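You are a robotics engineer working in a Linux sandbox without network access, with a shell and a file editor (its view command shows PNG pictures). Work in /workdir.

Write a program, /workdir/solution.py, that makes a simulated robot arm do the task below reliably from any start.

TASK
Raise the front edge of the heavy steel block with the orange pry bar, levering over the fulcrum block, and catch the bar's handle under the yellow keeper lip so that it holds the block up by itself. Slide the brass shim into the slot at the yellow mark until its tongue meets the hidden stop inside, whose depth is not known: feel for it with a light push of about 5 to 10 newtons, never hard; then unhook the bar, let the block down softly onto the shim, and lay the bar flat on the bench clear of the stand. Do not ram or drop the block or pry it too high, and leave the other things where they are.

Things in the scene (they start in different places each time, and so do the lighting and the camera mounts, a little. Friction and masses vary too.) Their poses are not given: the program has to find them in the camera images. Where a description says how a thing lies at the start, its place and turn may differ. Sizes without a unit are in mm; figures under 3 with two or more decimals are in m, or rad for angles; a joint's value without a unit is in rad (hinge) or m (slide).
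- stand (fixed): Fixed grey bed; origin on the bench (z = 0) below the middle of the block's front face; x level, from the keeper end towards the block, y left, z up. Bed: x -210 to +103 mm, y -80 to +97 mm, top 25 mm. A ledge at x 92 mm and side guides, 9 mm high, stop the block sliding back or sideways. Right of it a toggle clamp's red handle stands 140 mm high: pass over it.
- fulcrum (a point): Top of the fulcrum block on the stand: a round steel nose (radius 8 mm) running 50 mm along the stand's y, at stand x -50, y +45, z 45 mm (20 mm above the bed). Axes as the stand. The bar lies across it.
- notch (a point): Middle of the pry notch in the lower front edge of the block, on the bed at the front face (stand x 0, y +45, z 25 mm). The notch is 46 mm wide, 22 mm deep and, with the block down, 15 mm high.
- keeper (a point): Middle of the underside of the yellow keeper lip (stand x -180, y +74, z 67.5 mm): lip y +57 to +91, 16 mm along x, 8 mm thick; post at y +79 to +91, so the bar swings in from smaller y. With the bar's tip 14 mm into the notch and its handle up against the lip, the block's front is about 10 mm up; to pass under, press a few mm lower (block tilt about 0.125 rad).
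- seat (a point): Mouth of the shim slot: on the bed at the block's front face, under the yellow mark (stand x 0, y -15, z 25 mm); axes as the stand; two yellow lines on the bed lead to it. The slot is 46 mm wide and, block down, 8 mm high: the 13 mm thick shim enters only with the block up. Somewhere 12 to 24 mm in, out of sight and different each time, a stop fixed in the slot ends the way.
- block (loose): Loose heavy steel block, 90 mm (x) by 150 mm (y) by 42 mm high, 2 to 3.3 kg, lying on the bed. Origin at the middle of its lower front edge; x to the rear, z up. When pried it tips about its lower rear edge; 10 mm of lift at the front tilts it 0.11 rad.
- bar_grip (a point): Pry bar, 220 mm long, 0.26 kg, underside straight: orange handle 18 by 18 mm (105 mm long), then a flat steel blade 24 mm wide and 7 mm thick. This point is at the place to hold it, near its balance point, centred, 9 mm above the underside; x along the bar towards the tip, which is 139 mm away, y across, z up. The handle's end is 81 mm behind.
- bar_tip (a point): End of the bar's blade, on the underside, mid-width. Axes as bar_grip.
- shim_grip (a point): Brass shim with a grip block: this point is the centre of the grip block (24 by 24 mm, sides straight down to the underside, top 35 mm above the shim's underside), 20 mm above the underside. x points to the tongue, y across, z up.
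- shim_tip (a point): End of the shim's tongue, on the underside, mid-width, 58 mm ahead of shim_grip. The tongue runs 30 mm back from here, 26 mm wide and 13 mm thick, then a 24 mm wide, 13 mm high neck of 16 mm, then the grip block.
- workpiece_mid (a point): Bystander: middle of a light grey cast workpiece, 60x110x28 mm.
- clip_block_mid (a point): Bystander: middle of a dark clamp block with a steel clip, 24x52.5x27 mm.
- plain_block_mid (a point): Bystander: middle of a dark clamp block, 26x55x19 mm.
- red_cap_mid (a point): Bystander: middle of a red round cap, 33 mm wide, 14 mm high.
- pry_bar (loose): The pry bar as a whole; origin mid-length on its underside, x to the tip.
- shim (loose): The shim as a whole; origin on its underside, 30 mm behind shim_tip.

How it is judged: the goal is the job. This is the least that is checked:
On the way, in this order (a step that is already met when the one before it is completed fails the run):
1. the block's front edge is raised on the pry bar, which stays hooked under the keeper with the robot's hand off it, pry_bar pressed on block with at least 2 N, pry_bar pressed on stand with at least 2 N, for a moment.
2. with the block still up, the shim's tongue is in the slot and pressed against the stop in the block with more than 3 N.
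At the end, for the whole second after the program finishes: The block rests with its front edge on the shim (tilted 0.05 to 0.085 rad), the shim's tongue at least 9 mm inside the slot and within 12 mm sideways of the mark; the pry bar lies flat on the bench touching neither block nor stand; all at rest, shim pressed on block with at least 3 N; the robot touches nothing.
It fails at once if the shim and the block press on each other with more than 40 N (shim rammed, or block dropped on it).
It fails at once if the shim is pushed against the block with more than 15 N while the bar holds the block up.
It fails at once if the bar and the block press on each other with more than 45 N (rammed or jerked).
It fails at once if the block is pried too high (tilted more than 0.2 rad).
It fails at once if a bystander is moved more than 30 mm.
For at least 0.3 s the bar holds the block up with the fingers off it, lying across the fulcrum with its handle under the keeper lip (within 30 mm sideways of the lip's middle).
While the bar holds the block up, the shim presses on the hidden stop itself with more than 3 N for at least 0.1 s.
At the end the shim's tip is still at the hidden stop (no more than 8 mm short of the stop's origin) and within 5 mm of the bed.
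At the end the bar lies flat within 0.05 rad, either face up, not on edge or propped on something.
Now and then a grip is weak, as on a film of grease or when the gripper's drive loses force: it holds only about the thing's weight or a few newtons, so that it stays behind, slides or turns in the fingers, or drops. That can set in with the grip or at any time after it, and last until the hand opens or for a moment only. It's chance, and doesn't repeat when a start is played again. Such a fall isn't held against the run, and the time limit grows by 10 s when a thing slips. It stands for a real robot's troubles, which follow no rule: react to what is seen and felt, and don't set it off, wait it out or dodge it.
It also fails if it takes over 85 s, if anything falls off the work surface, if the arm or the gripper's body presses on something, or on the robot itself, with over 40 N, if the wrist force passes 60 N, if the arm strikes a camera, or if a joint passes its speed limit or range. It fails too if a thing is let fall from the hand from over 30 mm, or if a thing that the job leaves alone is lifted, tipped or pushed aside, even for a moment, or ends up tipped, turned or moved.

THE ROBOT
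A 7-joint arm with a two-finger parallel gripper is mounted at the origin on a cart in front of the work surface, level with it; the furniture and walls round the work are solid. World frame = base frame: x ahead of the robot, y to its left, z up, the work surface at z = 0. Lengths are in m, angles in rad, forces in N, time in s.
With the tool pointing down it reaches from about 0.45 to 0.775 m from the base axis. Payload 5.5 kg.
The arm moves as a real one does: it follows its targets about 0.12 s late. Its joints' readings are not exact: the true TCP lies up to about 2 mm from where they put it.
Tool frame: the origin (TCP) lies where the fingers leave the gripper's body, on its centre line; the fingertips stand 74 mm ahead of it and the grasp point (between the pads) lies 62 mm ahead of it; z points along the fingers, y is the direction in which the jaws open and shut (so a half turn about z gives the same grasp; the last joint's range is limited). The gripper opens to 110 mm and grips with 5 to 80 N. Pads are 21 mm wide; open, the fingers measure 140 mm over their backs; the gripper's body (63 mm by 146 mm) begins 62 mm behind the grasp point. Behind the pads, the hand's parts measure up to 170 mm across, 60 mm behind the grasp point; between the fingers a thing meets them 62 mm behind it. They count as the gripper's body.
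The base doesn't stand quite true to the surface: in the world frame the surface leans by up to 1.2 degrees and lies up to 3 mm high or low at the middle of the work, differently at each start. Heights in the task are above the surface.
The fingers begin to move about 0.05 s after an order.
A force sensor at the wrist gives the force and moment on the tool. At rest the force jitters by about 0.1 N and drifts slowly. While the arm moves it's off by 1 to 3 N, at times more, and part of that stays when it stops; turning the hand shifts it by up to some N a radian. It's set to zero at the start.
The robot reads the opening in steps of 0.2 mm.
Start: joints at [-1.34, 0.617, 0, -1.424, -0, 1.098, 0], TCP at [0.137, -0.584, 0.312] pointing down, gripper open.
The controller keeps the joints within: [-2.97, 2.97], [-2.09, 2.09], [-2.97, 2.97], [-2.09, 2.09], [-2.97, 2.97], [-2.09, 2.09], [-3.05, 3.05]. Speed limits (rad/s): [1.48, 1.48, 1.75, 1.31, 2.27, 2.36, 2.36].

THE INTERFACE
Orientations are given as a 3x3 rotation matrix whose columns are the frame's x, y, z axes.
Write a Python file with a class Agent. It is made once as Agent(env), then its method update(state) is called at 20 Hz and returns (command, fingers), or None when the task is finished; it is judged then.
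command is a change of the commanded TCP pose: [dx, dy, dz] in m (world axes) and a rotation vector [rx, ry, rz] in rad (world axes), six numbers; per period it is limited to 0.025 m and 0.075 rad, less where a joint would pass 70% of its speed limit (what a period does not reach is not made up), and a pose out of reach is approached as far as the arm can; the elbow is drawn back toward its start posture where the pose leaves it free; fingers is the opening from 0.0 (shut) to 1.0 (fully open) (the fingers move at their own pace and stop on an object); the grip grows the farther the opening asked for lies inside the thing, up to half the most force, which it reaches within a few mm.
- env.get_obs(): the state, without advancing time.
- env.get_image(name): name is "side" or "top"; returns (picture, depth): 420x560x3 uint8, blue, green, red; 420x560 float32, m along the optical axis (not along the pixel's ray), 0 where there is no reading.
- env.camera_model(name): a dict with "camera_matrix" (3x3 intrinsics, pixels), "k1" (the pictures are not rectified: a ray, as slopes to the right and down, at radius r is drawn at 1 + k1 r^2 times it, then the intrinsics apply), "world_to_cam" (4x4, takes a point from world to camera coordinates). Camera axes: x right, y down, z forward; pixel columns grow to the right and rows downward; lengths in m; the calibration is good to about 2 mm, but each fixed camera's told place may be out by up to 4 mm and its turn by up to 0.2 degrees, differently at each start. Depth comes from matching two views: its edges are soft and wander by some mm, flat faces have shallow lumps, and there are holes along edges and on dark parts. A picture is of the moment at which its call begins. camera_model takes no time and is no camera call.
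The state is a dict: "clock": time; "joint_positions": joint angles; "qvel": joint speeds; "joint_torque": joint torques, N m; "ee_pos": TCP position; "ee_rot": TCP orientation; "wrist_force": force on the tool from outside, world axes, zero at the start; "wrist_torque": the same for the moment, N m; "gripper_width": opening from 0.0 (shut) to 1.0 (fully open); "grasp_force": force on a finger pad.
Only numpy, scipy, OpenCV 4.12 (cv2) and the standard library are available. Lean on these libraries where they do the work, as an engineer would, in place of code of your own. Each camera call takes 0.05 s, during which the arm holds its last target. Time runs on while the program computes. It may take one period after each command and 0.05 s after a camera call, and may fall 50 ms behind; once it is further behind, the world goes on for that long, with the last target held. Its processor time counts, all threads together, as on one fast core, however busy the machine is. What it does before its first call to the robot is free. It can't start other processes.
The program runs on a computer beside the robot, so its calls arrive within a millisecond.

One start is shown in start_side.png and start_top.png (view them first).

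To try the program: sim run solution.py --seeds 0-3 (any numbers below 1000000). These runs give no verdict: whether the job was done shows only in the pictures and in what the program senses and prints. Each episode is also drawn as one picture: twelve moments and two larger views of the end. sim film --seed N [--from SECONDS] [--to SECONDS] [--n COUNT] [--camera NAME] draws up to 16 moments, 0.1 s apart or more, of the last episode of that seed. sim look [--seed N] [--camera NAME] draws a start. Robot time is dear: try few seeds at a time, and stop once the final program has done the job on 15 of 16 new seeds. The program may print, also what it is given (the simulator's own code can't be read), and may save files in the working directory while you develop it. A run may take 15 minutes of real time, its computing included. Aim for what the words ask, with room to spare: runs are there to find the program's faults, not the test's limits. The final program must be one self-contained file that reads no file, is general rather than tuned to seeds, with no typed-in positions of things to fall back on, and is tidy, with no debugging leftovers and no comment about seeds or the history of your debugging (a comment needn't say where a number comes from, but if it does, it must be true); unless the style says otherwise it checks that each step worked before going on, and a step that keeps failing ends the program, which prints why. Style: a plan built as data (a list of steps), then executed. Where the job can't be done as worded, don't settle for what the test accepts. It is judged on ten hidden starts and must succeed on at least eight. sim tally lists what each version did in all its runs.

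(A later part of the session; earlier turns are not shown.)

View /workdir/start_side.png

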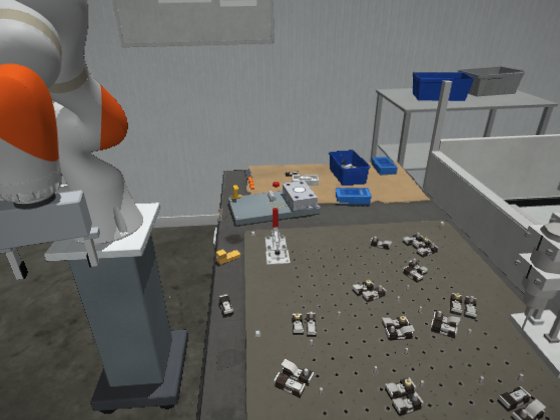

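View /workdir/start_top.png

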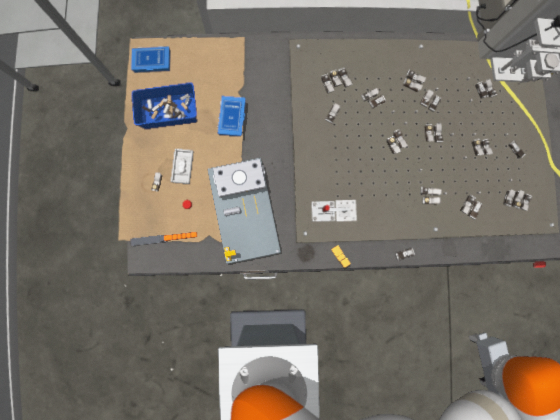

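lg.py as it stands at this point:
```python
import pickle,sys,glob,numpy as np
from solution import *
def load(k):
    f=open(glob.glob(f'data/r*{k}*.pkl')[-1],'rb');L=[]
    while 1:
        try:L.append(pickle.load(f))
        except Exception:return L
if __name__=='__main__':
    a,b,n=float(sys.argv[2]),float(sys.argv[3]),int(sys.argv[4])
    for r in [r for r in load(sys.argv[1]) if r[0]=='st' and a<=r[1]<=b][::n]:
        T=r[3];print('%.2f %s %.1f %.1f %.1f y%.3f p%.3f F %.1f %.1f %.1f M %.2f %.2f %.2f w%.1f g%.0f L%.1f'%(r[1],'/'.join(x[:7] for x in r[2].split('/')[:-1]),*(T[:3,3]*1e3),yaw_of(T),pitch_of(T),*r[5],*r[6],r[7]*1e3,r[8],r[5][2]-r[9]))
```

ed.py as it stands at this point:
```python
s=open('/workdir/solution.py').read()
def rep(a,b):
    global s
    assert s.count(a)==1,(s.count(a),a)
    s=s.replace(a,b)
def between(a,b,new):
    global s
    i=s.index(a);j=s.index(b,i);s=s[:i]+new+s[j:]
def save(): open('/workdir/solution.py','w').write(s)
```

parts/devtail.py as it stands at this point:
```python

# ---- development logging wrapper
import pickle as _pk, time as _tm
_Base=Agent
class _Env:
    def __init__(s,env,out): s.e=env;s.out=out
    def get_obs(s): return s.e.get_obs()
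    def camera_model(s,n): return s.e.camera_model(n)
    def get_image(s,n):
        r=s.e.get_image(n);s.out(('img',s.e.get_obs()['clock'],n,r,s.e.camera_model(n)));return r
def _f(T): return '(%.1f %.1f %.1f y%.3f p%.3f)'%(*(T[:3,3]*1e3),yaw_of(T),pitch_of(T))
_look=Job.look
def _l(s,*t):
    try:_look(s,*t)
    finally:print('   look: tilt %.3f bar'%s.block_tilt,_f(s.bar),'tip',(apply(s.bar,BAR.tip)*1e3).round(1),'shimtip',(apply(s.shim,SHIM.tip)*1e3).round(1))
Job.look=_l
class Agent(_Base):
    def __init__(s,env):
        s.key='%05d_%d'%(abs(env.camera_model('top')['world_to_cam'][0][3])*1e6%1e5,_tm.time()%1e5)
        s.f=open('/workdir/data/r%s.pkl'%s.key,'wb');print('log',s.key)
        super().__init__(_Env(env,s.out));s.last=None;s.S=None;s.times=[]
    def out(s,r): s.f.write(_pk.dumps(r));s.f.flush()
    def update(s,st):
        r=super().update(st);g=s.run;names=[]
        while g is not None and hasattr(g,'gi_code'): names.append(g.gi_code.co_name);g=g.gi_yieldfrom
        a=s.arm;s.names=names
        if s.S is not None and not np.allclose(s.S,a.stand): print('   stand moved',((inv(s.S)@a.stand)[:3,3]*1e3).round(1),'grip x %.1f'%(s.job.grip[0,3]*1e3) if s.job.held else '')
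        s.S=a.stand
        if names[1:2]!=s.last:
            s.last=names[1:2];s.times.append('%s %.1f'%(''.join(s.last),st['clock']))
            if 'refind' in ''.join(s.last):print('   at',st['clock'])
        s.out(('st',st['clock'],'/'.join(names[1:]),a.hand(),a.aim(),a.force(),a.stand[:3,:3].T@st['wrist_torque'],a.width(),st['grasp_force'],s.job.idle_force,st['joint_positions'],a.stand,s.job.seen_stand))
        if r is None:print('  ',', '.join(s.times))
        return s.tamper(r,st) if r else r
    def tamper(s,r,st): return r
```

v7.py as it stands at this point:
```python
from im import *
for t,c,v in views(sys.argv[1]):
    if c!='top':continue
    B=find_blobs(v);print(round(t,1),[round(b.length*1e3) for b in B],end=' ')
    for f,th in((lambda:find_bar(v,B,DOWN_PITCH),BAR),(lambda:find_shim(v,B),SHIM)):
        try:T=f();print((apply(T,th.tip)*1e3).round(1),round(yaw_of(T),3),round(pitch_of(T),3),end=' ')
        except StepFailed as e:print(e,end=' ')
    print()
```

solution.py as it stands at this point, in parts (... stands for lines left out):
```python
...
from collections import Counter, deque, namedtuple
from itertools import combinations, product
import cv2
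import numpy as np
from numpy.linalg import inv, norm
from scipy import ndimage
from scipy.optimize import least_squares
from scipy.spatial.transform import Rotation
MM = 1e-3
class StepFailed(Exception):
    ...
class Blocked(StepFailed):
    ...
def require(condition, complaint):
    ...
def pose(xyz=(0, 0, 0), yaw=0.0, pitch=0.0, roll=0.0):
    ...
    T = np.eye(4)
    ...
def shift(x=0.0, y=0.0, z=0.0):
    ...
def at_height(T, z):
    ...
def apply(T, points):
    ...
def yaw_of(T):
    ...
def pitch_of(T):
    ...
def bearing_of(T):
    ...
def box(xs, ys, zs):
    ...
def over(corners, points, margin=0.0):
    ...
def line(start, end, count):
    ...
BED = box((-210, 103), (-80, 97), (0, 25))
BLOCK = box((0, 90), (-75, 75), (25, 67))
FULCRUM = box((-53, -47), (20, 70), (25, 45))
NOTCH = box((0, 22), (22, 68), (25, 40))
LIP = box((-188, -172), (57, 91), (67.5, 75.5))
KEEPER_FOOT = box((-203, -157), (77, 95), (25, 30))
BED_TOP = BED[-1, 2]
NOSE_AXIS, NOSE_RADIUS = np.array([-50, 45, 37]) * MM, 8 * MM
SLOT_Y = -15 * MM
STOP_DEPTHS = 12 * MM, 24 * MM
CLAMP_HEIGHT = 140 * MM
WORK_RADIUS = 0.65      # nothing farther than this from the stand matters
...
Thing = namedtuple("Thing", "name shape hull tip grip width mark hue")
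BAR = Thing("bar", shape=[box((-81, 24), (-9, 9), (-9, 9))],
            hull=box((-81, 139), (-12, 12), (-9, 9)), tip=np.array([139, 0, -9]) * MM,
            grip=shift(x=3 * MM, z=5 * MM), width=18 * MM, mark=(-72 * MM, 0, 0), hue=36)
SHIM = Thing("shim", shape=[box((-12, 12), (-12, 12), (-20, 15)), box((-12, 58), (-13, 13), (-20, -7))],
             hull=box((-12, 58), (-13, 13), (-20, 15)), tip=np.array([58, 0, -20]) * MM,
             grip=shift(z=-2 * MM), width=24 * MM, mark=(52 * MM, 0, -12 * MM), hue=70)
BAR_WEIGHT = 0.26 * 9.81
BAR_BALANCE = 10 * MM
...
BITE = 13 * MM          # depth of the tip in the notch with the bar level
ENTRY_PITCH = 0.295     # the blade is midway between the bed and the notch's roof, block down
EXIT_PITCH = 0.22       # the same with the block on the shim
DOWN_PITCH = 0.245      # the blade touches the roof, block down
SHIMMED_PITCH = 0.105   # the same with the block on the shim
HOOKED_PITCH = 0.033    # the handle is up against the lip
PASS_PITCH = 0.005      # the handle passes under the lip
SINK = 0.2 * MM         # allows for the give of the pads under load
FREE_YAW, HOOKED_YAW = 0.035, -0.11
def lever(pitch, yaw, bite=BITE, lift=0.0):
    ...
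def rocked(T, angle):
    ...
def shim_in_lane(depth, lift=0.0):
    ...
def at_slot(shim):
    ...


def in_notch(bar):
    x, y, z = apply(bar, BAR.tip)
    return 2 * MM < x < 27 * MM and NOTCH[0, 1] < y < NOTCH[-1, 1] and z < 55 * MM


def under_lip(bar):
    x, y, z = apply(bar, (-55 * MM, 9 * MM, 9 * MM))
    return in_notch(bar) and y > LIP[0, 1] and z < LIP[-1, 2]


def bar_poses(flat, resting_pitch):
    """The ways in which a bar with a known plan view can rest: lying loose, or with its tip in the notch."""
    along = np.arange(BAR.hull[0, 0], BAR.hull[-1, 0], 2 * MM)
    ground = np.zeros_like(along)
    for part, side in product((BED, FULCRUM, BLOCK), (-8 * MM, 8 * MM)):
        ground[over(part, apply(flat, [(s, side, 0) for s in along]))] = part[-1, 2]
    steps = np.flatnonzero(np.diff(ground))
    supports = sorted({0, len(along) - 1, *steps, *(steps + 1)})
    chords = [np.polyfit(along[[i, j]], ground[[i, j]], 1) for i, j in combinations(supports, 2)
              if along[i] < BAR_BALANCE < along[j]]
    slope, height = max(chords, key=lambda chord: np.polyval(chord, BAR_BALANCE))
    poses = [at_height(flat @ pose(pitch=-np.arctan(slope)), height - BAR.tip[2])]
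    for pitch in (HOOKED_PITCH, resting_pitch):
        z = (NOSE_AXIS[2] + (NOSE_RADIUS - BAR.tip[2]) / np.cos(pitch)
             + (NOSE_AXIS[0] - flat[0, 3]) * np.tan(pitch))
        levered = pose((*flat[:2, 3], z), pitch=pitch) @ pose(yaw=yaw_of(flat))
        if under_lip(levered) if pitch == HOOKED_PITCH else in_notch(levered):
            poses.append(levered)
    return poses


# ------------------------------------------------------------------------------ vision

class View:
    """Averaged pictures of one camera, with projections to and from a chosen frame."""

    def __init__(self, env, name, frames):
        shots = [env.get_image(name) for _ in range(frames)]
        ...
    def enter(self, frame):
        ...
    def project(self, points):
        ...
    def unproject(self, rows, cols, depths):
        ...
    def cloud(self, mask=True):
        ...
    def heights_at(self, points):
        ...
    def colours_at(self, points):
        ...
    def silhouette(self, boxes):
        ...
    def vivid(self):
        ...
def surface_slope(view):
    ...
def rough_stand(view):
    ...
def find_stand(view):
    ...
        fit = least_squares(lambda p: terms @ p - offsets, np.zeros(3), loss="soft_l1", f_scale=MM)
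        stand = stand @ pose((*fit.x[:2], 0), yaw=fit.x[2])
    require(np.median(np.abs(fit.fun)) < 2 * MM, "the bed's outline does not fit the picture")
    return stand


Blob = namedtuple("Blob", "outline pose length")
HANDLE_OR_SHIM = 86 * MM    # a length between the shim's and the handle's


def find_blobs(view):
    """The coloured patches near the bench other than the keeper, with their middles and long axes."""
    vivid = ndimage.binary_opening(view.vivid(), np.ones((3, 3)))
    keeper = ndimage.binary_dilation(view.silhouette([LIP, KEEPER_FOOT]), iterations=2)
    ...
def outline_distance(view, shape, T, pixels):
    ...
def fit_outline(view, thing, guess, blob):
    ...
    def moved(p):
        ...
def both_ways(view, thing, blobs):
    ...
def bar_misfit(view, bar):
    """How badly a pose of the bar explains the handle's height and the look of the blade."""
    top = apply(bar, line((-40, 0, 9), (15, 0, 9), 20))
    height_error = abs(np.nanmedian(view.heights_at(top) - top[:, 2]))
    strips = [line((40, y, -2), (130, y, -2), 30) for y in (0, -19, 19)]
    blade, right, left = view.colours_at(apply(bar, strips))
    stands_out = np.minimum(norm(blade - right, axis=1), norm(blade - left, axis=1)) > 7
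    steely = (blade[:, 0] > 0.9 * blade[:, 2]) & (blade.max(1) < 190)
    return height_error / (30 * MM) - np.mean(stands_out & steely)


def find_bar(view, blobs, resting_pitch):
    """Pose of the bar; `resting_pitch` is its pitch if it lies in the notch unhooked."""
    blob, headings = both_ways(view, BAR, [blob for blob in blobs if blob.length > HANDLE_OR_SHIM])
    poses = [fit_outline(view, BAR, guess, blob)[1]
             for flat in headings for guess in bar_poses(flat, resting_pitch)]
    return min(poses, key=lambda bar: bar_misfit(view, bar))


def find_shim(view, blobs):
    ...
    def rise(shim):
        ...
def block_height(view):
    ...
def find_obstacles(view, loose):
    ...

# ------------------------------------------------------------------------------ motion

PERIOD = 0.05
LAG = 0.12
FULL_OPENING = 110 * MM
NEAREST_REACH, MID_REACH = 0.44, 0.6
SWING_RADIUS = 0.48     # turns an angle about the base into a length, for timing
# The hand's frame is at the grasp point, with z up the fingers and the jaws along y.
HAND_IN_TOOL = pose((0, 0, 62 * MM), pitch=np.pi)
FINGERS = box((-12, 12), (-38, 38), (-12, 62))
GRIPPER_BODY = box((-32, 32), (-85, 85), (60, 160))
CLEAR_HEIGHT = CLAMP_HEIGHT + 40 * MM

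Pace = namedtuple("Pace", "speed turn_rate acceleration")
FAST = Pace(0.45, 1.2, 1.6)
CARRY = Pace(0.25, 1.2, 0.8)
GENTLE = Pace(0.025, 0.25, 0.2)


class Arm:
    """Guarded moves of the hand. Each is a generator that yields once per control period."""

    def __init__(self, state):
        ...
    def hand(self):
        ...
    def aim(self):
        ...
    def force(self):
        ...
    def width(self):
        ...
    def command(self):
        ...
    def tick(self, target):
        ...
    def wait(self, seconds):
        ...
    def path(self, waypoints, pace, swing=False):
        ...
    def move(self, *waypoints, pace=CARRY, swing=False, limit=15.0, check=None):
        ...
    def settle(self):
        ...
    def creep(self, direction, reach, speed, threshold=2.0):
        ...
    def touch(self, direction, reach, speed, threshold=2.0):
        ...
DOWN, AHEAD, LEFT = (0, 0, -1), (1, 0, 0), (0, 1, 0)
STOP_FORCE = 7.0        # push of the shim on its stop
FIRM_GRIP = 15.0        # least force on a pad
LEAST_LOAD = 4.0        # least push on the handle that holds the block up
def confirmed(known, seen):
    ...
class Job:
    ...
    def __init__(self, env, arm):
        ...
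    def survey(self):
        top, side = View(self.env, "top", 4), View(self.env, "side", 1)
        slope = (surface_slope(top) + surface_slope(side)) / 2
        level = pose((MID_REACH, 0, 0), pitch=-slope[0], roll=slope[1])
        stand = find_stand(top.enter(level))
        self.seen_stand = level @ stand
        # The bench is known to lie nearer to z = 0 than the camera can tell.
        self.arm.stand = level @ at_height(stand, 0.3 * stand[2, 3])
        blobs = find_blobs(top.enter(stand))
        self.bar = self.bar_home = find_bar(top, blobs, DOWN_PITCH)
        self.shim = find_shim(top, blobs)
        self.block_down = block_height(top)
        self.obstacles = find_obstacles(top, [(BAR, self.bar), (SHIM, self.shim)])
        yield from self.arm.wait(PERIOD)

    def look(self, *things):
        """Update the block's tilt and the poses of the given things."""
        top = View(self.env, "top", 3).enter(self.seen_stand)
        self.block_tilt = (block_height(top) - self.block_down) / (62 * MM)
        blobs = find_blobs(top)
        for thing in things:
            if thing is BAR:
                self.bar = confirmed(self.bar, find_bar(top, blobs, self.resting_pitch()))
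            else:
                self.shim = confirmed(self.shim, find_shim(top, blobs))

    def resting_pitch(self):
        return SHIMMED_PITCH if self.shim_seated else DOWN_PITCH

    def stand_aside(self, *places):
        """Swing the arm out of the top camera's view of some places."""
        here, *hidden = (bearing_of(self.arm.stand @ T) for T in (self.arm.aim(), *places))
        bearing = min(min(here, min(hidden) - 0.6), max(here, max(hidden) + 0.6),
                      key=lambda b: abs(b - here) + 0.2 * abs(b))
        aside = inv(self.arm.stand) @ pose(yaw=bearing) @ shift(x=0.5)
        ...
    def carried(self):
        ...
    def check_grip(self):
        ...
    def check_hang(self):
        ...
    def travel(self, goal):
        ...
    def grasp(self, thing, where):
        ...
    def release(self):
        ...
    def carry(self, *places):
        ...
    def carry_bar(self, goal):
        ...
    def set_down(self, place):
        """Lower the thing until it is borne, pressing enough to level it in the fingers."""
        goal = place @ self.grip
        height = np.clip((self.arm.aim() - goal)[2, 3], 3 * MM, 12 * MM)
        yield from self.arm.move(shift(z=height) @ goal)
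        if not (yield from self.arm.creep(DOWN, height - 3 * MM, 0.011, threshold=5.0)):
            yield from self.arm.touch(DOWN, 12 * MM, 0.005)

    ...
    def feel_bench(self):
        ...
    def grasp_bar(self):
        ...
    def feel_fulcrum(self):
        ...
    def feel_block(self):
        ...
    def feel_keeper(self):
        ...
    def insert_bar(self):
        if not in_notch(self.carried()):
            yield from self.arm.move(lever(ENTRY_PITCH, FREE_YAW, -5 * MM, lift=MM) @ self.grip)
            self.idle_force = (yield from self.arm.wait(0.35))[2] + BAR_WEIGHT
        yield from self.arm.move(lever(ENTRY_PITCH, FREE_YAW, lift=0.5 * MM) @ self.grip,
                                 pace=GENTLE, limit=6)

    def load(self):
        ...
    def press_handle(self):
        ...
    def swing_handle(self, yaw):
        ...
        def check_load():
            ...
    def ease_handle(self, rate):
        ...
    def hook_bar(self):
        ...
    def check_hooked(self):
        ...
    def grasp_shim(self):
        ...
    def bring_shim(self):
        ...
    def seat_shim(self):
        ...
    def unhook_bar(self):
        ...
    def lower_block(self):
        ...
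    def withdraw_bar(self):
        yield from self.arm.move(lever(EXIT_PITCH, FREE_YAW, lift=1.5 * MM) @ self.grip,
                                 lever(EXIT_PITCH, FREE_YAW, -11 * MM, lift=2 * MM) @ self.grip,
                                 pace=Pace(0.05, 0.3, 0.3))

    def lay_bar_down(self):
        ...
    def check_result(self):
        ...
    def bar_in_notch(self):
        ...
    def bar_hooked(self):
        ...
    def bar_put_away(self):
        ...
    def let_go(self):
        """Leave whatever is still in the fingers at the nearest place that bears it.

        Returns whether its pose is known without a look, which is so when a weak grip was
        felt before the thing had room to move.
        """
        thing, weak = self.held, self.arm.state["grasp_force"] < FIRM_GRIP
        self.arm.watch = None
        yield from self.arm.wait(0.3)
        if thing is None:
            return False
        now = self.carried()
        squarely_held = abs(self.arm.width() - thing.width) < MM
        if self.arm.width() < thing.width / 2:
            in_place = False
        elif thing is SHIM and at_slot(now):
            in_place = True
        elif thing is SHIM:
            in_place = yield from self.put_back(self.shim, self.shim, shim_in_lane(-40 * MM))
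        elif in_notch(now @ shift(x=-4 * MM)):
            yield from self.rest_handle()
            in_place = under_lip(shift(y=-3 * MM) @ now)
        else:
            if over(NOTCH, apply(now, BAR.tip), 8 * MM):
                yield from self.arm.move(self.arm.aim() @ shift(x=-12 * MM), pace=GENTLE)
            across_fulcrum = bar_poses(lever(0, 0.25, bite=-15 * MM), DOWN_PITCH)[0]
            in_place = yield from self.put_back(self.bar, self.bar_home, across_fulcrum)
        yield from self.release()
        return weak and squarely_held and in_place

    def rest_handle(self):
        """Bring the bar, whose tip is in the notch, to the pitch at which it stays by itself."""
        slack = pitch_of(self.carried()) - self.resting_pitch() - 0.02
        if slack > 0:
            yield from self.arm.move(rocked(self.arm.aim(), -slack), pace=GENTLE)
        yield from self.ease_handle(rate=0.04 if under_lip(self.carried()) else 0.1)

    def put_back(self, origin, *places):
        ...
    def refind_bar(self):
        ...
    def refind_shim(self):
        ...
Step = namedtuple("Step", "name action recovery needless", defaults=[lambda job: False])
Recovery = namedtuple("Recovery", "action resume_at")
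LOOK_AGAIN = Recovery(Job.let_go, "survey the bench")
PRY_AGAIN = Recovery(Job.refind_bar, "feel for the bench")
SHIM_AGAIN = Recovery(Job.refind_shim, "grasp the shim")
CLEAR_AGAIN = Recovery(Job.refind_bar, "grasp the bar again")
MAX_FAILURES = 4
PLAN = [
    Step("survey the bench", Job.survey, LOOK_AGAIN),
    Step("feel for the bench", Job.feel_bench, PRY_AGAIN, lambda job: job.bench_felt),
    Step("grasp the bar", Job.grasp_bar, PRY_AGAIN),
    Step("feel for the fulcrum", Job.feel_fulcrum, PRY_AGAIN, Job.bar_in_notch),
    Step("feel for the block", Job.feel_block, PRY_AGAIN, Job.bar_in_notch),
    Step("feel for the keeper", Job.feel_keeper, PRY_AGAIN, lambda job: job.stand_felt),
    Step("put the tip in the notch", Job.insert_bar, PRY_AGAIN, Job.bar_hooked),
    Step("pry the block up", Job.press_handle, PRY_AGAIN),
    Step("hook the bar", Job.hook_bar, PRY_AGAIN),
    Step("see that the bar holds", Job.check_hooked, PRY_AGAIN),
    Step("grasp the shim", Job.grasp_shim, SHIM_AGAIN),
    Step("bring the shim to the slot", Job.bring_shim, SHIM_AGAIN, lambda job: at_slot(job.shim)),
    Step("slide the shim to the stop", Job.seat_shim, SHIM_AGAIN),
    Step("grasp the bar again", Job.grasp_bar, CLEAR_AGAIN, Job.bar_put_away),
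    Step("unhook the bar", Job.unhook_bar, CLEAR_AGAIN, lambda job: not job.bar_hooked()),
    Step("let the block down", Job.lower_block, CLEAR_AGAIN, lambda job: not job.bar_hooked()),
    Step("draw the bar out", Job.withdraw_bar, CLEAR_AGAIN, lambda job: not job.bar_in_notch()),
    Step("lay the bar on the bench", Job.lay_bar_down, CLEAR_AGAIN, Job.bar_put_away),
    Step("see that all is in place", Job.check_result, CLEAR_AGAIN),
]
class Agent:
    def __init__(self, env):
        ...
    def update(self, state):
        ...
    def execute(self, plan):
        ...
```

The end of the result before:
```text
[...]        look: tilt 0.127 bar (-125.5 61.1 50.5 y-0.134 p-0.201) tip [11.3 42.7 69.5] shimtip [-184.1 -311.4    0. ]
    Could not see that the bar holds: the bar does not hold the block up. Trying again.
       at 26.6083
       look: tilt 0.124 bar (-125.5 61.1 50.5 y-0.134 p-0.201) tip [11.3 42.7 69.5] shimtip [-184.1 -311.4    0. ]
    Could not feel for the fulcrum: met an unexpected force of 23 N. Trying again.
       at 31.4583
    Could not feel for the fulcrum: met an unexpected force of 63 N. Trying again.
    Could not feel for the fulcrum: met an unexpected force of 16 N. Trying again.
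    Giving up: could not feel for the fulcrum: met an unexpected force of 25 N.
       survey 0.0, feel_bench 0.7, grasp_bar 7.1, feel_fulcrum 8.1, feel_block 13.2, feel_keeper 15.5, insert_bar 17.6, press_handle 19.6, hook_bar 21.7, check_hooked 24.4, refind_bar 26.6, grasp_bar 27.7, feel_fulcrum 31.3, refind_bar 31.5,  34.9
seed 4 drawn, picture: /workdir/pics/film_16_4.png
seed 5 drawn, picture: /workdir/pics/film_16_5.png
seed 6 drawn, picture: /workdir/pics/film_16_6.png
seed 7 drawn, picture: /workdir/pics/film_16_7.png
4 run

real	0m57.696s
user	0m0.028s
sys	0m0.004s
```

```bash
cd /workdir; cat > q.py <<'E'
from lg import *
lim=np.array([1.48, 1.48, 1.75, 1.31, 2.27, 2.36, 2.36])
for k in sys.argv[1:]:
    L=[r for r in load(k) if r[0]=='st'];t=np.array([r[1] for r in L]);q=np.array([r[10] for r in L]);v=abs(np.diff(q,axis=0))/np.diff(t)[:,None]/lim
    print(k,'q range',q.min(0).round(2),q.max(0).round(2))
    print('  ',[(j+1,float(v[:,j].max().round(2)),round(float(t[v[:,j].argmax()]),1),L[v[:,j].argmax()][2][:12]) for j in range(7) if v[:,j].max()>.45])
E
python3 q.py 14007 36399 44221 13242; python3 lg.py 13242 31.2 35.6 4; python3 lg.py 44221 19.6 24.8 3;python3 lg.py 44221 36.6 39.2 2; python3 lg.py 44221 45.2 46.4 2
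```

```text
14007 q range [-1.34  0.44 -0.17 -1.99 -0.34  0.25 -0.81] [ 0.43  0.9   0.46 -1.42  0.2   1.1   0.34]
   [(1, 0.7, 28.6, 'grasp_bar/gr'), (4, 0.59, 17.8, 'insert_bar/m'), (6, 0.52, 17.8, 'insert_bar/m'), (7, 0.64, 28.6, 'grasp_bar/gr')]
36399 q range [-1.34  0.46 -0.22 -2.   -0.37  0.24 -1.04] [ 0.53  0.88  0.49 -1.42  0.24  1.1   0.39]
   [(1, 0.7, 28.8, 'grasp_bar/gr'), (4, 0.58, 17.9, 'insert_bar/m'), (6, 0.51, 17.9, 'insert_bar/m'), (7, 0.52, 28.8, 'grasp_bar/gr')]
44221 q range [-1.34  0.43 -0.22 -2.   -0.34  0.42 -1.02] [ 1.    0.91  0.47 -1.42  0.22  1.1   0.15]
   [(1, 0.6, 25.6, 'check_hooked'), (2, 0.5, 27.1, 'grasp_shim/g'), (4, 0.58, 17.9, 'insert_bar/m'), (6, 0.51, 17.9, 'insert_bar/m'), (7, 0.58, 25.6, 'check_hooked')]
13242 q range [-1.34  0.44 -0.26 -1.97 -0.36  0.44 -1.22] [ 1.04  0.95  0.48 -1.41  0.25  1.12  0.28]
   [(1, 0.57, 63.6, 'check_result'), (2, 0.48, 27.7, 'grasp_shim/g'), (4, 0.6, 18.7, 'insert_bar/m'), (6, 0.51, 18.7, 'insert_bar/m')]
31.23 bring_s/carry/move -206.1 -105.3 55.0 y-0.027 p0.000 F 0.3 -1.0 -1.2 M -0.00 -0.02 -0.01 w23.8 g40 L-1.3
31.43 refind_/let_go/wait -194.9 -62.0 55.0 y-0.014 p0.000 F 0.3 0.8 -1.6 M 0.06 -0.06 0.01 w23.8 g15 L-1.7
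31.63 refind_/let_go/wait -190.2 -43.2 55.0 y-0.008 p0.000 F 0.4 0.4 -1.2 M 0.03 -0.01 -0.01 w23.8 g40 L-1.3
31.83 refind_/let_go/put_bac/carry/move -190.0 -42.7 55.0 y-0.008 p0.000 F 0.5 -0.3 -1.7 M -0.02 -0.00 -0.01 w23.8 g40 L-1.8
32.03 refind_/let_go/put_bac/carry/move -185.7 -41.4 55.0 y-0.008 p0.000 F -1.2 -0.8 -1.0 M -0.03 0.11 -0.02 w23.8 g40 L-1.1
32.23 refind_/let_go/put_bac/carry/move -160.4 -34.2 54.9 y-0.006 p0.000 F -0.2 -1.0 -1.8 M -0.03 0.05 -0.01 w23.8 g40 L-1.9
32.43 refind_/let_go/put_bac/carry/move -125.0 -23.9 54.9 y-0.002 p-0.000 F 0.8 0.2 -1.5 M 0.01 -0.07 0.01 w23.8 g40 L-1.6
32.63 refind_/let_go/put_bac/set_dow/move -101.6 -17.0 54.9 y-0.000 p-0.000 F 1.7 0.7 -1.2 M 0.03 -0.13 -0.00 w23.8 g40 L-1.3
32.83 refind_/let_go/put_bac/set_dow/creep -98.1 -16.0 54.7 y-0.000 p-0.000 F 0.4 -0.0 -1.1 M -0.01 -0.01 -0.00 w23.8 g40 L-1.2
33.03 refind_/let_go/put_bac/set_dow/creep -98.1 -16.0 52.8 y-0.000 p0.000 F 0.4 -0.1 -1.6 M -0.01 -0.01 -0.01 w23.8 g40 L-1.7
33.23 refind_/let_go/put_bac/set_dow/creep -98.1 -16.0 50.5 y-0.000 p0.000 F 0.5 -0.3 -1.2 M 0.00 -0.02 0.01 w23.8 g40 L-1.3
33.43 refind_/let_go/release/wait -98.0 -16.0 50.6 y-0.000 p-0.000 F 0.5 0.0 -1.3 M 0.00 -0.01 0.00 w23.8 g40 L-1.4
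33.63 refind_/let_go/release/wait -98.0 -16.0 50.5 y-0.000 p-0.000 F 0.6 -0.1 -0.1 M -0.01 -0.06 -0.00 w32.8 g0 L-0.2
33.83 refind_/stand_a/travel/move -98.2 -16.0 54.0 y-0.000 p0.001 F 0.6 0.5 -3.5 M 0.00 -0.03 -0.01 w33.0 g0 L-3.6
34.03 refind_/stand_a/travel/move -98.0 -16.0 93.4 y0.000 p0.001 F -0.3 0.8 -2.1 M -0.01 -0.05 0.01 w33.0 g0 L-2.2
34.23 refind_/stand_a/travel/move -97.6 -16.3 152.1 y0.000 p-0.000 F 0.2 1.3 2.3 M 0.08 -0.05 0.01 w33.0 g0 L2.2
34.43 refind_/stand_a/travel/move -101.4 -40.1 178.7 y0.001 p-0.001 F 0.6 2.5 -0.6 M 0.20 -0.08 -0.01 w33.0 g0 L-0.7
34.63 refind_/stand_a/travel/move -118.6 -111.0 180.2 y0.001 p-0.000 F 2.7 0.3 1.3 M 0.07 -0.10 -0.01 w33.0 g0 L1.2
34.83 refind_/stand_a/travel/move -155.3 -199.1 180.2 y-0.000 p-0.000 F -0.5 0.1 -0.7 M -0.08 -0.07 -0.01 w33.0 g0 L-0.8
35.03 refind_/stand_a/travel/move -199.4 -268.4 180.1 y-0.001 p0.000 F -0.4 -2.2 0.4 M -0.16 0.04 -0.02 w33.0 g0 L0.3
35.23 refind_/stand_a/travel/settle/wait -225.1 -299.7 180.1 y-0.001 p0.000 F -1.1 -2.3 0.0 M -0.13 0.07 -0.02 w33.0 g0 L-0.1
35.43 refind_/stand_a/travel/settle/wait -227.8 -302.4 180.0 y-0.000 p0.000 F 0.5 -0.2 -0.2 M -0.01 -0.02 -0.00 w33.0 g0 L-0.3
19.61 press_h/move -116.8 40.2 80.7 y0.037 p0.295 F -0.4 -0.4 -2.3 M -0.02 -0.55 0.00 w17.8 g40 L-2.6
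19.76 press_h/move -116.5 40.2 80.4 y0.037 p0.292 F -0.2 -0.4 -1.8 M -0.01 -0.58 0.01 w17.8 g40 L-2.1
19.91 press_h/move -117.0 40.1 79.1 y0.037 p0.277 F -0.1 0.3 -1.5 M 0.01 -0.56 0.02 w17.8 g40 L-1.8
20.06 press_h/move -117.8 40.1 77.4 y0.037 p0.255 F -0.3 0.9 0.4 M 0.04 -0.57 0.01 w17.8 g40 L0.1
20.21 press_h/move -118.3 40.0 76.3 y0.038 p0.241 F -0.7 0.3 4.3 M 0.06 -0.30 0.02 w17.8 g40 L4.0
20.36 press_h/move -118.7 40.0 75.2 y0.038 p0.224 F -1.8 -0.0 7.4 M -0.01 0.16 0.04 w17.8 g40 L7.1
20.51 press_h/move -119.2 40.0 73.4 y0.037 p0.199 F -2.1 0.2 8.5 M -0.03 0.22 0.03 w17.8 g40 L8.2
20.66 press_h/move -119.9 40.0 71.1 y0.037 p0.167 F -1.1 0.2 7.6 M -0.03 0.06 0.01 w17.8 g40 L7.3
20.81 press_h/move -120.8 40.0 68.5 y0.037 p0.131 F -1.8 -0.1 8.4 M -0.05 0.14 -0.01 w17.8 g40 L8.1
20.96 press_h/move -121.6 40.0 65.8 y0.037 p0.094 F -1.3 0.4 9.2 M -0.03 0.08 -0.02 w17.8 g40 L8.9
21.11 press_h/move -122.3 40.0 63.4 y0.037 p0.060 F -0.2 -0.8 10.6 M -0.02 -0.04 -0.07 w17.8 g40 L10.3
21.26 press_h/move -122.8 40.0 61.4 y0.037 p0.032 F 1.3 0.5 9.1 M -0.01 -0.31 -0.05 w17.8 g40 L8.8
21.41 press_h/move -123.1 40.0 60.1 y0.037 p0.013 F 2.7 -0.5 8.6 M -0.02 -0.55 -0.05 w17.8 g40 L8.2
21.56 press_h/wait -123.2 40.0 59.6 y0.037 p0.005 F 3.6 -0.4 8.1 M -0.04 -0.77 -0.03 w17.8 g40 L7.8
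21.71 hook_ba/swing_h/move -123.2 40.0 59.5 y0.036 p0.004 F 3.8 -0.1 8.2 M -0.03 -0.72 -0.04 w17.8 g40 L7.9
21.91 hook_ba/swing_h/move -123.2 40.1 59.5 y0.035 p0.003 F 3.5 -1.3 8.2 M -0.29 -0.69 -0.04 w17.8 g40 L7.9
22.06 hook_ba/swing_h/move -123.3 41.1 59.4 y0.027 p0.004 F 0.6 -2.9 8.7 M -0.57 -0.17 -0.05 w17.8 g40 L8.4
22.21 hook_ba/swing_h/move -123.4 43.3 59.4 y0.010 p0.004 F -1.2 -3.5 10.0 M -0.73 0.12 -0.12 w17.8 g40 L9.7
22.36 hook_ba/swing_h/move -123.4 46.4 59.4 y-0.013 p0.005 F -2.6 -4.4 9.9 M -0.81 0.23 -0.17 w17.8 g40 L9.5
22.51 hook_ba/swing_h/move -123.2 50.0 59.4 y-0.040 p0.005 F -1.9 -4.2 9.8 M -0.87 0.22 -0.21 w17.8 g40 L9.5
22.66 hook_ba/swing_h/move -123.1 53.6 59.4 y-0.066 p0.005 F -1.7 -3.7 9.2 M -0.91 0.13 -0.24 w17.8 g40 L8.9
22.81 hook_ba/swing_h/move -122.9 56.7 59.4 y-0.088 p0.004 F -0.7 -4.2 9.8 M -0.95 0.03 -0.26 w17.8 g40 L9.5
22.96 hook_ba/swing_h/move -122.8 58.8 59.4 y-0.103 p0.004 F -0.6 -4.4 9.2 M -0.98 -0.00 -0.29 w17.8 g40 L8.8
23.11 hook_ba/swing_h/wait -122.8 59.7 59.4 y-0.110 p0.004 F -0.6 -4.7 9.8 M -0.99 -0.01 -0.28 w17.8 g40 L9.4
23.26 hook_ba/ease_ha -122.8 59.7 59.4 y-0.110 p0.004 F -0.3 -5.2 9.7 M -1.04 -0.05 -0.28 w17.8 g40 L9.3
23.41 hook_ba/ease_ha -122.7 59.7 59.7 y-0.111 p0.008 F -0.5 -4.7 9.5 M -0.96 -0.03 -0.24 w17.8 g40 L9.2
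23.56 hook_ba/ease_ha -122.6 59.7 60.1 y-0.111 p0.014 F -0.4 -4.4 9.4 M -0.92 -0.01 -0.19 w17.8 g40 L9.1
23.71 hook_ba/ease_ha -122.5 59.8 60.5 y-0.111 p0.020 F -0.7 -4.6 9.4 M -0.93 -0.02 -0.19 w17.8 g40 L9.0
23.86 hook_ba/ease_ha -122.5 59.8 61.0 y-0.110 p0.026 F -0.7 -4.0 9.2 M -0.91 -0.02 -0.17 w17.8 g40 L8.9
24.01 hook_ba/ease_ha -122.4 59.8 61.4 y-0.111 p0.032 F 0.1 -4.1 8.8 M -0.92 -0.02 -0.17 w17.8 g40 L8.5
24.16 hook_ba/ease_ha -122.3 59.8 61.8 y-0.111 p0.038 F -0.2 -4.4 9.2 M -0.91 -0.05 -0.17 w17.8 g40 L8.9
24.31 hook_ba/release/wait -122.2 59.8 61.9 y-0.111 p0.041 F 0.6 -4.0 5.7 M -0.86 -0.30 -0.14 w17.8 g40 L5.4
24.46 hook_ba/release/wait -122.5 60.1 61.6 y-0.110 p0.038 F -0.6 -0.4 0.0 M -0.01 -0.06 0.00 w26.6 g0 L-0.3
24.61 check_h/travel/move -122.6 60.1 61.6 y-0.110 p0.038 F -0.4 -0.1 -0.5 M -0.02 -0.06 -0.00 w26.9 g0 L-0.8
24.76 check_h/travel/move -122.8 60.0 70.6 y-0.110 p0.039 F -1.4 -0.4 -3.3 M -0.01 -0.05 0.01 w26.9 g0 L-3.6
36.61 seat_sh/creep -45.0 -16.0 44.0 y0.000 p0.000 F -0.8 -0.2 -1.6 M -0.01 0.02 0.01 w23.8 g40 L-1.9
36.71 seat_sh/creep -44.6 -16.0 44.0 y0.000 p0.000 F -0.4 0.0 -1.4 M -0.02 0.01 0.01 w23.8 g40 L-1.7
36.81 seat_sh/creep -44.1 -16.0 44.0 y-0.000 p0.000 F -0.6 -0.2 -1.4 M -0.01 0.03 0.02 w23.8 g40 L-1.7
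36.91 seat_sh/creep -43.7 -16.0 44.0 y0.000 p0.000 F -0.7 0.1 -1.7 M -0.00 0.03 0.01 w23.8 g40 L-1.9
37.01 seat_sh/creep -43.2 -16.0 44.0 y0.000 p0.000 F -0.6 -0.1 -1.2 M -0.02 0.03 0.02 w23.8 g40 L-1.5
37.11 seat_sh/creep -42.8 -16.0 44.0 y-0.000 p0.000 F -0.7 -0.2 -1.5 M -0.02 0.04 0.02 w23.8 g40 L-1.8
37.21 seat_sh/creep -42.3 -16.0 44.0 y0.000 p0.000 F -0.7 0.1 -1.6 M -0.01 0.03 0.02 w23.8 g40 L-1.9
37.31 seat_sh/creep -41.9 -16.0 44.0 y0.000 p0.000 F -0.8 -0.2 -1.8 M -0.01 0.02 0.01 w23.8 g40 L-2.0
37.41 seat_sh/creep -41.5 -16.0 44.0 y0.000 p0.000 F -1.6 -0.2 -1.6 M -0.02 0.21 0.02 w23.8 g40 L-1.8
37.51 seat_sh/creep -41.3 -16.0 43.9 y0.000 p0.001 F -4.0 -0.2 -0.9 M 0.00 0.67 0.05 w23.8 g40 L-1.1
37.61 seat_sh -41.6 -16.0 44.0 y-0.000 p0.000 F -1.0 -0.1 -1.5 M -0.01 0.05 0.02 w23.8 g40 L-1.8
37.71 seat_sh -41.4 -16.0 44.0 y0.000 p0.000 F -1.6 -0.1 -1.4 M -0.00 0.20 0.01 w23.8 g40 L-1.6
37.81 seat_sh -41.3 -16.0 44.0 y0.000 p0.001 F -3.3 -0.2 -1.1 M -0.01 0.49 0.03 w23.8 g40 L-1.4
37.91 seat_sh -41.3 -16.0 43.9 y0.000 p0.001 F -4.7 -0.1 -0.9 M -0.01 0.79 0.05 w23.8 g40 L-1.2
38.01 seat_sh -41.1 -16.0 43.9 y0.000 p0.001 F -4.3 -0.1 -0.9 M 0.01 0.73 0.05 w23.8 g40 L-1.1
38.11 seat_sh -41.0 -16.0 43.9 y0.000 p0.001 F -5.1 0.0 -0.7 M 0.03 0.89 0.05 w23.8 g40 L-1.0
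38.21 seat_sh -41.0 -16.0 43.9 y0.000 p0.001 F -6.0 0.1 -0.7 M 0.05 1.05 0.06 w23.8 g40 L-1.0
38.31 seat_sh -41.0 -16.0 43.9 y0.000 p0.002 F -6.7 0.1 -0.4 M 0.02 1.17 0.05 w23.8 g40 L-0.6
38.41 seat_sh -40.9 -16.0 43.8 y-0.000 p0.002 F -7.0 0.1 -0.4 M 0.03 1.24 0.06 w23.8 g40 L-0.6
38.51 seat_sh -40.9 -16.0 43.8 y0.000 p0.002 F -7.4 0.1 -0.2 M 0.04 1.30 0.07 w23.8 g40 L-0.5
38.61 seat_sh/move -40.9 -16.0 43.8 y0.000 p0.002 F -7.7 0.2 -0.1 M 0.02 1.34 0.08 w23.8 g40 L-0.4
38.71 seat_sh/move -40.9 -16.0 43.8 y0.000 p0.002 F -6.4 0.0 -0.1 M 0.02 1.15 0.05 w23.8 g40 L-0.4
38.81 seat_sh/wait -41.1 -16.0 43.4 y-0.000 p0.001 F -3.3 -0.2 -1.0 M -0.03 0.53 0.02 w23.8 g40 L-1.2
38.91 seat_sh/release/wait -41.1 -16.0 43.2 y0.000 p0.001 F -2.1 -0.1 -1.3 M -0.02 0.32 0.02 w23.8 g40 L-1.6
39.01 seat_sh/release/wait -41.0 -16.0 43.2 y-0.000 p0.000 F -0.7 -0.0 0.2 M -0.00 0.01 0.01 w29.1 g0 L-0.0
39.11 seat_sh/release/wait -40.9 -16.0 43.3 y-0.000 p-0.000 F -0.9 0.1 0.0 M -0.01 0.01 0.02 w32.6 g0 L-0.2
45.21 lower_b/ease_ha -121.7 40.5 63.8 y0.036 p0.067 F -0.7 4.1 6.1 M 0.86 0.19 0.27 w17.8 g40 L6.0
45.31 lower_b/ease_ha -121.6 40.5 64.3 y0.036 p0.073 F -0.6 4.1 6.0 M 0.85 0.19 0.26 w17.8 g40 L5.8
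45.41 lower_b/ease_ha -121.5 40.5 64.7 y0.036 p0.079 F -0.5 4.2 5.5 M 0.88 0.17 0.26 w17.8 g40 L5.4
45.51 lower_b/ease_ha -121.4 40.5 65.1 y0.036 p0.085 F -0.3 4.3 5.1 M 0.89 0.14 0.28 w17.8 g40 L4.9
45.61 lower_b/ease_ha -121.3 40.5 65.6 y0.036 p0.091 F -0.4 4.4 4.7 M 0.88 0.08 0.25 w17.8 g40 L4.5
45.71 lower_b/ease_ha -121.1 40.5 66.0 y0.036 p0.097 F -0.4 4.8 4.5 M 0.89 0.07 0.26 w17.8 g40 L4.3
45.81 lower_b/ease_ha -121.0 40.5 66.4 y0.036 p0.103 F -0.7 4.1 4.5 M 0.88 0.05 0.24 w17.8 g40 L4.4
45.91 lower_b/ease_ha -120.9 40.5 66.8 y0.036 p0.109 F -0.4 4.2 4.3 M 0.89 0.05 0.25 w17.8 g40 L4.1
46.01 lower_b/ease_ha -120.8 40.5 67.2 y0.036 p0.115 F -0.6 3.5 2.1 M 0.75 -0.07 0.25 w17.8 g40 L2.0
46.11 withdra/move -120.7 40.4 67.6 y0.036 p0.121 F -0.1 1.8 -0.2 M 0.32 -0.17 0.11 w17.8 g40 L-0.3
46.21 withdra/move -120.7 40.3 67.4 y0.035 p0.118 F 0.7 1.9 0.7 M 0.37 -0.43 0.12 w17.8 g40 L0.5
46.31 withdra/move -120.6 40.3 67.9 y0.035 p0.124 F -1.2 0.1 -2.7 M -0.01 -0.22 0.03 w17.8 g40 L-2.9
```

```bash
cd /workdir; python3 - <<'E'
from ed import *
between("def under_lip","# ------------------------------------------------------------------------------ vision",'''def under_lip(bar, overlap=-1.5 * MM):
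    """Whether the bar is hooked; by default a handle within seeing error of the lip counts."""
    _, y, z = apply(bar, (-60 * MM, 9 * MM, 9 * MM))
    return in_notch(bar) and y > LIP[0, 1] + overlap and z < LIP[0, 2] + 6 * MM


def lying_loose(flat):
    """Pose of a bar with a given plan view that lies on whatever is beneath it."""
    along = np.arange(BAR.hull[0, 0], BAR.hull[-1, 0], 2 * MM)
    ground = np.zeros_like(along)
    for part, side in product((BED, FULCRUM, BLOCK), (-8 * MM, 8 * MM)):
        ground[over(part, apply(flat, [(s, side, 0) for s in along]))] = part[-1, 2]
    # It rests on the highest chord between two edges or ends that spans its balance point.
    steps = np.flatnonzero(np.diff(ground))
    supports = sorted({0, len(along) - 1, *steps, *(steps + 1)})
    chords = [np.polyfit(along[[i, j]], ground[[i, j]], 1) for i, j in combinations(supports, 2)
              if along[i] < BAR_BALANCE < along[j]]
    slope, height = max(chords, key=lambda chord: np.polyval(chord, BAR_BALANCE))
    return at_height(flat @ pose(pitch=-np.arctan(slope)), height - BAR.tip[2])


def on_fulcrum(flat, pitch):
    """Pose of a bar with a given plan view that lies across the fulcrum at a given pitch."""
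    z = (NOSE_AXIS[2] + (NOSE_RADIUS - BAR.tip[2]) / np.cos(pitch)
         + (NOSE_AXIS[0] - flat[0, 3]) * np.tan(pitch))
    return pose((*flat[:2, 3], z), pitch=pitch) @ pose(yaw=yaw_of(flat))


def bar_poses(flat, block_up):
    """The ways in which a bar with a given plan view can be at rest."""
    levered = on_fulcrum(flat, HOOKED_PITCH)
    if not (block_up and under_lip(levered)):
        levered = on_fulcrum(flat, SHIMMED_PITCH if block_up else DOWN_PITCH)
    if under_lip(levered):
        return [levered]
    return [levered, lying_loose(flat)] if in_notch(levered) else [lying_loose(flat)]


''')
rep("bar_poses(lever(0, 0.25, bite=-15 * MM), DOWN_PITCH)[0]","lying_loose(lever(0, 0.25, bite=-15 * MM))")
rep("under_lip(shift(y=-3 * MM) @ now)","under_lip(now, overlap=3 * MM)")
rep('''    """How badly a pose of the bar explains the handle's height and the look of the blade."""
    top = apply(bar, line((-40, 0, 9), (15, 0, 9), 20))
    height_error = abs(np.nanmedian(view.heights_at(top) - top[:, 2]))
''','''    """How badly a pose of the bar explains the heights along it and the look of the blade."""
    height_error = 0.0
    for top in apply(bar, [line((-40, 0, 9), (15, 0, 9), 20), line((60, 0, -2), (115, 0, -2), 20)]):
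        height_error += abs(np.nanmedian(view.heights_at(top) - top[:, 2]) + NARROW_SHORTFALL)
''')
rep("height_error / (30 * MM)","height_error / (60 * MM)")
rep("HANDLE_OR_SHIM = 86","NARROW_SHORTFALL = 5 * MM   # soft depth edges make a narrow thing look this much lower\nHANDLE_OR_SHIM = 86")
rep('''def find_bar(view, blobs, resting_pitch):
    """Pose of the bar; `resting_pitch` is its pitch if it lies in the notch unhooked."""''','''def find_bar(view, blobs, block_up):
    """Pose of the bar, from its handle's outline and the ways in which it can be at rest."""''')
rep("bar_poses(flat, resting_pitch)","bar_poses(flat, block_up)")
rep("find_bar(top, blobs, DOWN_PITCH)","find_bar(top, blobs, block_up=False)")
rep("find_bar(top, blobs, self.resting_pitch())","find_bar(top, blobs, block_up=self.block_tilt > 0.035)")
rep('''    def resting_pitch(self):
        return SHIMMED_PITCH if self.shim_seated else DOWN_PITCH

''','')
rep("- self.resting_pitch() - 0.02","- (SHIMMED_PITCH if self.shim_seated else DOWN_PITCH) - 0.02")
rep("SWING_RADIUS = 0.48","SWING_RADIUS = 0.56")
rep('''        height = np.clip((self.arm.aim() - goal)[2, 3], 3 * MM, 12 * MM)''','''        height = min((self.arm.aim() - goal)[2, 3], 12 * MM)''')
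rep("creep(DOWN, height - 3 * MM,","creep(DOWN, max(height - 3 * MM, 0),")
rep("FREE_YAW, -5 * MM, lift=MM) @ self.grip)","FREE_YAW, -5 * MM, lift=MM) @ self.grip, pace=CLOSE)")
rep("pace=Pace(0.05, 0.3, 0.3))","pace=CLOSE)")
rep("GENTLE = Pace","CLOSE = Pace(0.06, 0.6, 0.3)\nGENTLE = Pace")
save()
E
sed -i 's/find_bar(v,B,DOWN_PITCH)/find_bar(v,B,block_height(v)-h0>.002)/; s/^    B=find_blobs/    if t<1:h0=block_height(v)\n    B=find_blobs/' v7.py; for k in 14007 36399 13532 13242; do python3 v7.py $k; done
python3 - <<'E'
s=open('/workdir/parts/devtail.py').read()
i=s.index("_look=Job.look");j=s.index("class Agent(_Base)")
s=s[:i]+'''_look=Job.look;_conf=confirmed
def confirmed(k,v):
    print('   known',_f(k),'seen',_f(v));return _conf(k,v)
def _l(s,*t):
    try:_look(s,*t)
    finally:print('   tilt %.3f'%s.block_tilt)
Job.look=_l
'''+s[j:]
open('/workdir/parts/devtail.py','w').write(s)
E
cat solution.py parts/devtail.py > dev.py; sim run dev.py --seeds 5,7,8,9
```

```text
0.1 [105, 72] [-99.2 336.6   0. ] 1.239 -0.0 [-187.2 -208.     0. ] 0.297 -0.0 
26.4 [103] [13.4 40.9 42.9] -0.123 0.033 the shim is not to be seen 
27.7 [103] [13.4 40.9 42.9] -0.123 0.033 the shim is not to be seen 
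0.1 [74, 109] [-185.3  388.3    0. ] 1.604 -0.0 [-184.1 -311.4    0. ] 0.015 -0.0 
26.7 [105, 45] [12.6 45.  42.9] -0.112 0.033 the shim is not to be seen 
27.8 [104, 37] [12.6 45.  42.9] -0.112 0.033 the shim is not to be seen 
0.1 [108, 73] [-58.7 362.7  -0. ] 1.406 -0.0 [-178.3 -228.8    0. ] 0.306 -0.0 
34.5 [106] [11.5 45.3 29.7] 0.044 0.245 the shim is not to be seen 
42.1 [106] [10.9 43.6 29.9] 0.032 0.245 the shim is not to be seen 
0.1 [109, 70] [-203.3  374.2    0. ] 1.797 -0.0 [-184.7 -247.7    0. ] -0.069 -0.0 
27.1 [105] [14.7 41.6 42.9] -0.127 0.033 the shim is not to be seen 
35.6 [66, 105] [14.7 41.6 42.9] -0.127 0.033 [-39.7 -17.7  25. ] -0.032 -0.0 
64.5 [50, 109] [-198.7  375.     0. ] 1.778 -0.0 [ 22.1 -18.3  25. ] -0.025 -0.0 
seed 5: ran (56.59 s, 0.39 s of it while the program computed)
  peaks (forces smoothed over 0.04 s; joint_speed as a share of its limit): {'wrist_N': 18.84, 'joint_speed': 0.54}
  printed:
    log 14007_88209
       stand moved [ 0.  0. -3.] 
       stand moved [ 0.  -0.  -0.6] grip x 3.0
       stand moved [-5.8 -1.   0. ] grip x 5.8
       known (-124.8 60.3 56.7 y-0.110 p0.038) seen (-124.3 58.0 56.4 y-0.124 p0.033)
       tilt 0.119
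       known (-144.5 205.2 9.5 y1.239 p0.000) seen (-148.3 208.6 9.0 y1.237 p-0.000)
       known (-45.0 -16.0 45.0 y-0.000 p-0.000) seen (-45.9 -18.0 45.0 y-0.075 p-0.000)
       tilt 0.066
    Done: the block rests on the shim and the bar lies on the bench.
       survey 0.0, feel_bench 0.6, grasp_bar 7.8, feel_fulcrum 8.8, feel_block 13.4, feel_keeper 15.4, insert_bar 17.5, press_handle 19.9, hook_bar 22.0, check_hooked 24.8, grasp_shim 26.9, bring_shim 29.4, seat_shim 34.0, grasp_bar 39.3, unhook_bar 42.1, lower_block 44.1, withdraw_bar 46.4, lay_bar_down 47.5, check_result 53.0,  55.1
seed 7: ran (58.14 s, 0.34 s of it while the program computed)
  peaks (forces smoothed over 0.04 s; joint_speed as a share of its limit): {'wrist_N': 18.82, 'joint_speed': 0.52}
  printed:
    log 36399_88209
       stand moved [0.  0.  2.3] 
       stand moved [ 0.  -0.  -0.4] grip x 3.0
       stand moved [-1.2 -0.6  0. ] grip x 3.5
       known (-124.8 60.3 56.4 y-0.110 p0.034) seen (-125.2 60.5 56.5 y-0.112 p0.033)
       tilt 0.113
       known (-180.7 249.4 9.2 y1.604 p-0.000) seen (-180.2 249.3 9.0 y1.603 p-0.000)
       known (-42.4 -16.0 45.0 y0.000 p0.000) seen (-41.4 -15.5 45.0 y-0.029 p-0.000)
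       tilt 0.063
    Done: the block rests on the shim and the bar lies on the bench.
       survey 0.0, feel_bench 0.6, grasp_bar 7.1, feel_fulcrum 8.1, feel_block 13.1, feel_keeper 15.4, insert_bar 17.5, press_handle 19.9, hook_bar 22.0, check_hooked 24.7, grasp_shim 27.1, bring_shim 29.7, seat_shim 34.8, grasp_bar 40.6, unhook_bar 43.4, lower_block 45.4, withdraw_bar 47.4, lay_bar_down 48.5, check_result 54.6,  56.7
seed 8: ran (58.02 s, 0.42 s of it while the program computed)
  peaks (forces smoothed over 0.04 s; joint_speed as a share of its limit): {'wrist_N': 21.69, 'joint_speed': 0.51}
  printed:
    log 15229_88210
       stand moved [ 0.  -0.   0.3] 
       stand moved [ 0.   0.  -0.7] grip x 3.0
       stand moved [ 0.7 -0.5  0. ] grip x 3.4
       known (-124.8 60.3 56.4 y-0.110 p0.034) seen (-123.1 59.1 56.4 y-0.138 p0.033)
       tilt 0.108
       known (-59.8 226.4 9.4 y1.356 p-0.000) seen (-59.2 227.5 9.0 y1.349 p-0.000)
       known (-43.6 -16.0 45.0 y-0.000 p0.000) seen (-41.2 -17.1 45.0 y0.012 p-0.000)
       tilt 0.053
    Done: the block rests on the shim and the bar lies on the bench.
       survey 0.0, feel_bench 0.7, grasp_bar 7.4, feel_fulcrum 8.4, feel_block 13.2, feel_keeper 15.7, insert_bar 17.8, press_handle 20.2, hook_bar 22.3, check_hooked 25.0, grasp_shim 27.6, bring_shim 30.2, seat_shim 35.5, grasp_bar 40.8, unhook_bar 43.6, lower_block 45.6, withdraw_bar 47.6, lay_bar_down 48.7, check_result 54.4,  56.5
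seed 9: ran (75.44 s, 0.34 s of it while the program computed)
  peaks (forces smoothed over 0.04 s; joint_speed as a share of its limit): {'wrist_N': 21.1, 'joint_speed': 0.55}
  printed:
    log 12488_88210
       stand moved [ 0.   0.  -1.5] 
    Could not feel for the fulcrum: the bar has shifted in the fingers. Trying again.
       at 14.0417
       known (-149.7 10.6 49.9 y0.250 p-0.123) seen (-146.9 10.7 42.1 y0.236 p-0.124)
       tilt -0.006
       stand moved [-0.   0.  -0.7] grip x 3.0
       stand moved [ 0.1 -0.5  0. ] grip x 3.1
       known (-124.9 60.3 55.9 y-0.110 p0.028) seen (-123.8 60.5 56.4 y-0.125 p0.033)
       tilt 0.125
    Could not unhook the bar: the handle has slid up in the fingers. Trying again.
       at 54.8417
       known (-125.1 60.2 54.2 y-0.109 p0.005) seen (-123.4 60.6 56.4 y-0.129 p0.033)
       tilt 0.121
    Could not unhook the bar: the bar does not carry the block. Trying again.
       at 61.3417
       known (-125.1 60.2 54.2 y-0.109 p0.005) seen (-123.8 60.6 56.4 y-0.127 p0.033)
       tilt 0.119
    Could not unhook the bar: the bar does not carry the block. Trying again.
       at 67.7417
       known (-125.1 60.2 54.2 y-0.109 p0.005) seen (-123.8 60.6 56.4 y-0.127 p0.033)
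       tilt 0.128
    Giving up: could not unhook the bar: the bar does not carry the block.
       survey 0.0, feel_bench 0.6, grasp_bar 7.7, feel_fulcrum 8.7, refind_bar 14.0, grasp_bar 18.4, feel_fulcrum 21.8, feel_block 24.5, feel_keeper 26.9, insert_bar 29.0, press_handle 31.4, hook_bar 33.5, check_hooked 36.1, grasp_shim 38.1, bring_shim 40.6, seat_shim 45.0, grasp_bar 51.4, unhook_bar 54.2, refind_bar 54.8, grasp_bar 57.6, unhook_bar 61.0, refind_bar 61.3, grasp_bar 64.0, unhook_bar 67.4, refind_bar 67.7, grasp_bar 70.4, unhook_bar 73.8,  74.1
seed 5 drawn, picture: /workdir/pics/film_20_5.png
seed 7 drawn, picture: /workdir/pics/film_20_7.png
seed 8 drawn, picture: /workdir/pics/film_20_8.png
seed 9 drawn, picture: /workdir/pics/film_20_9.png
4 run
```

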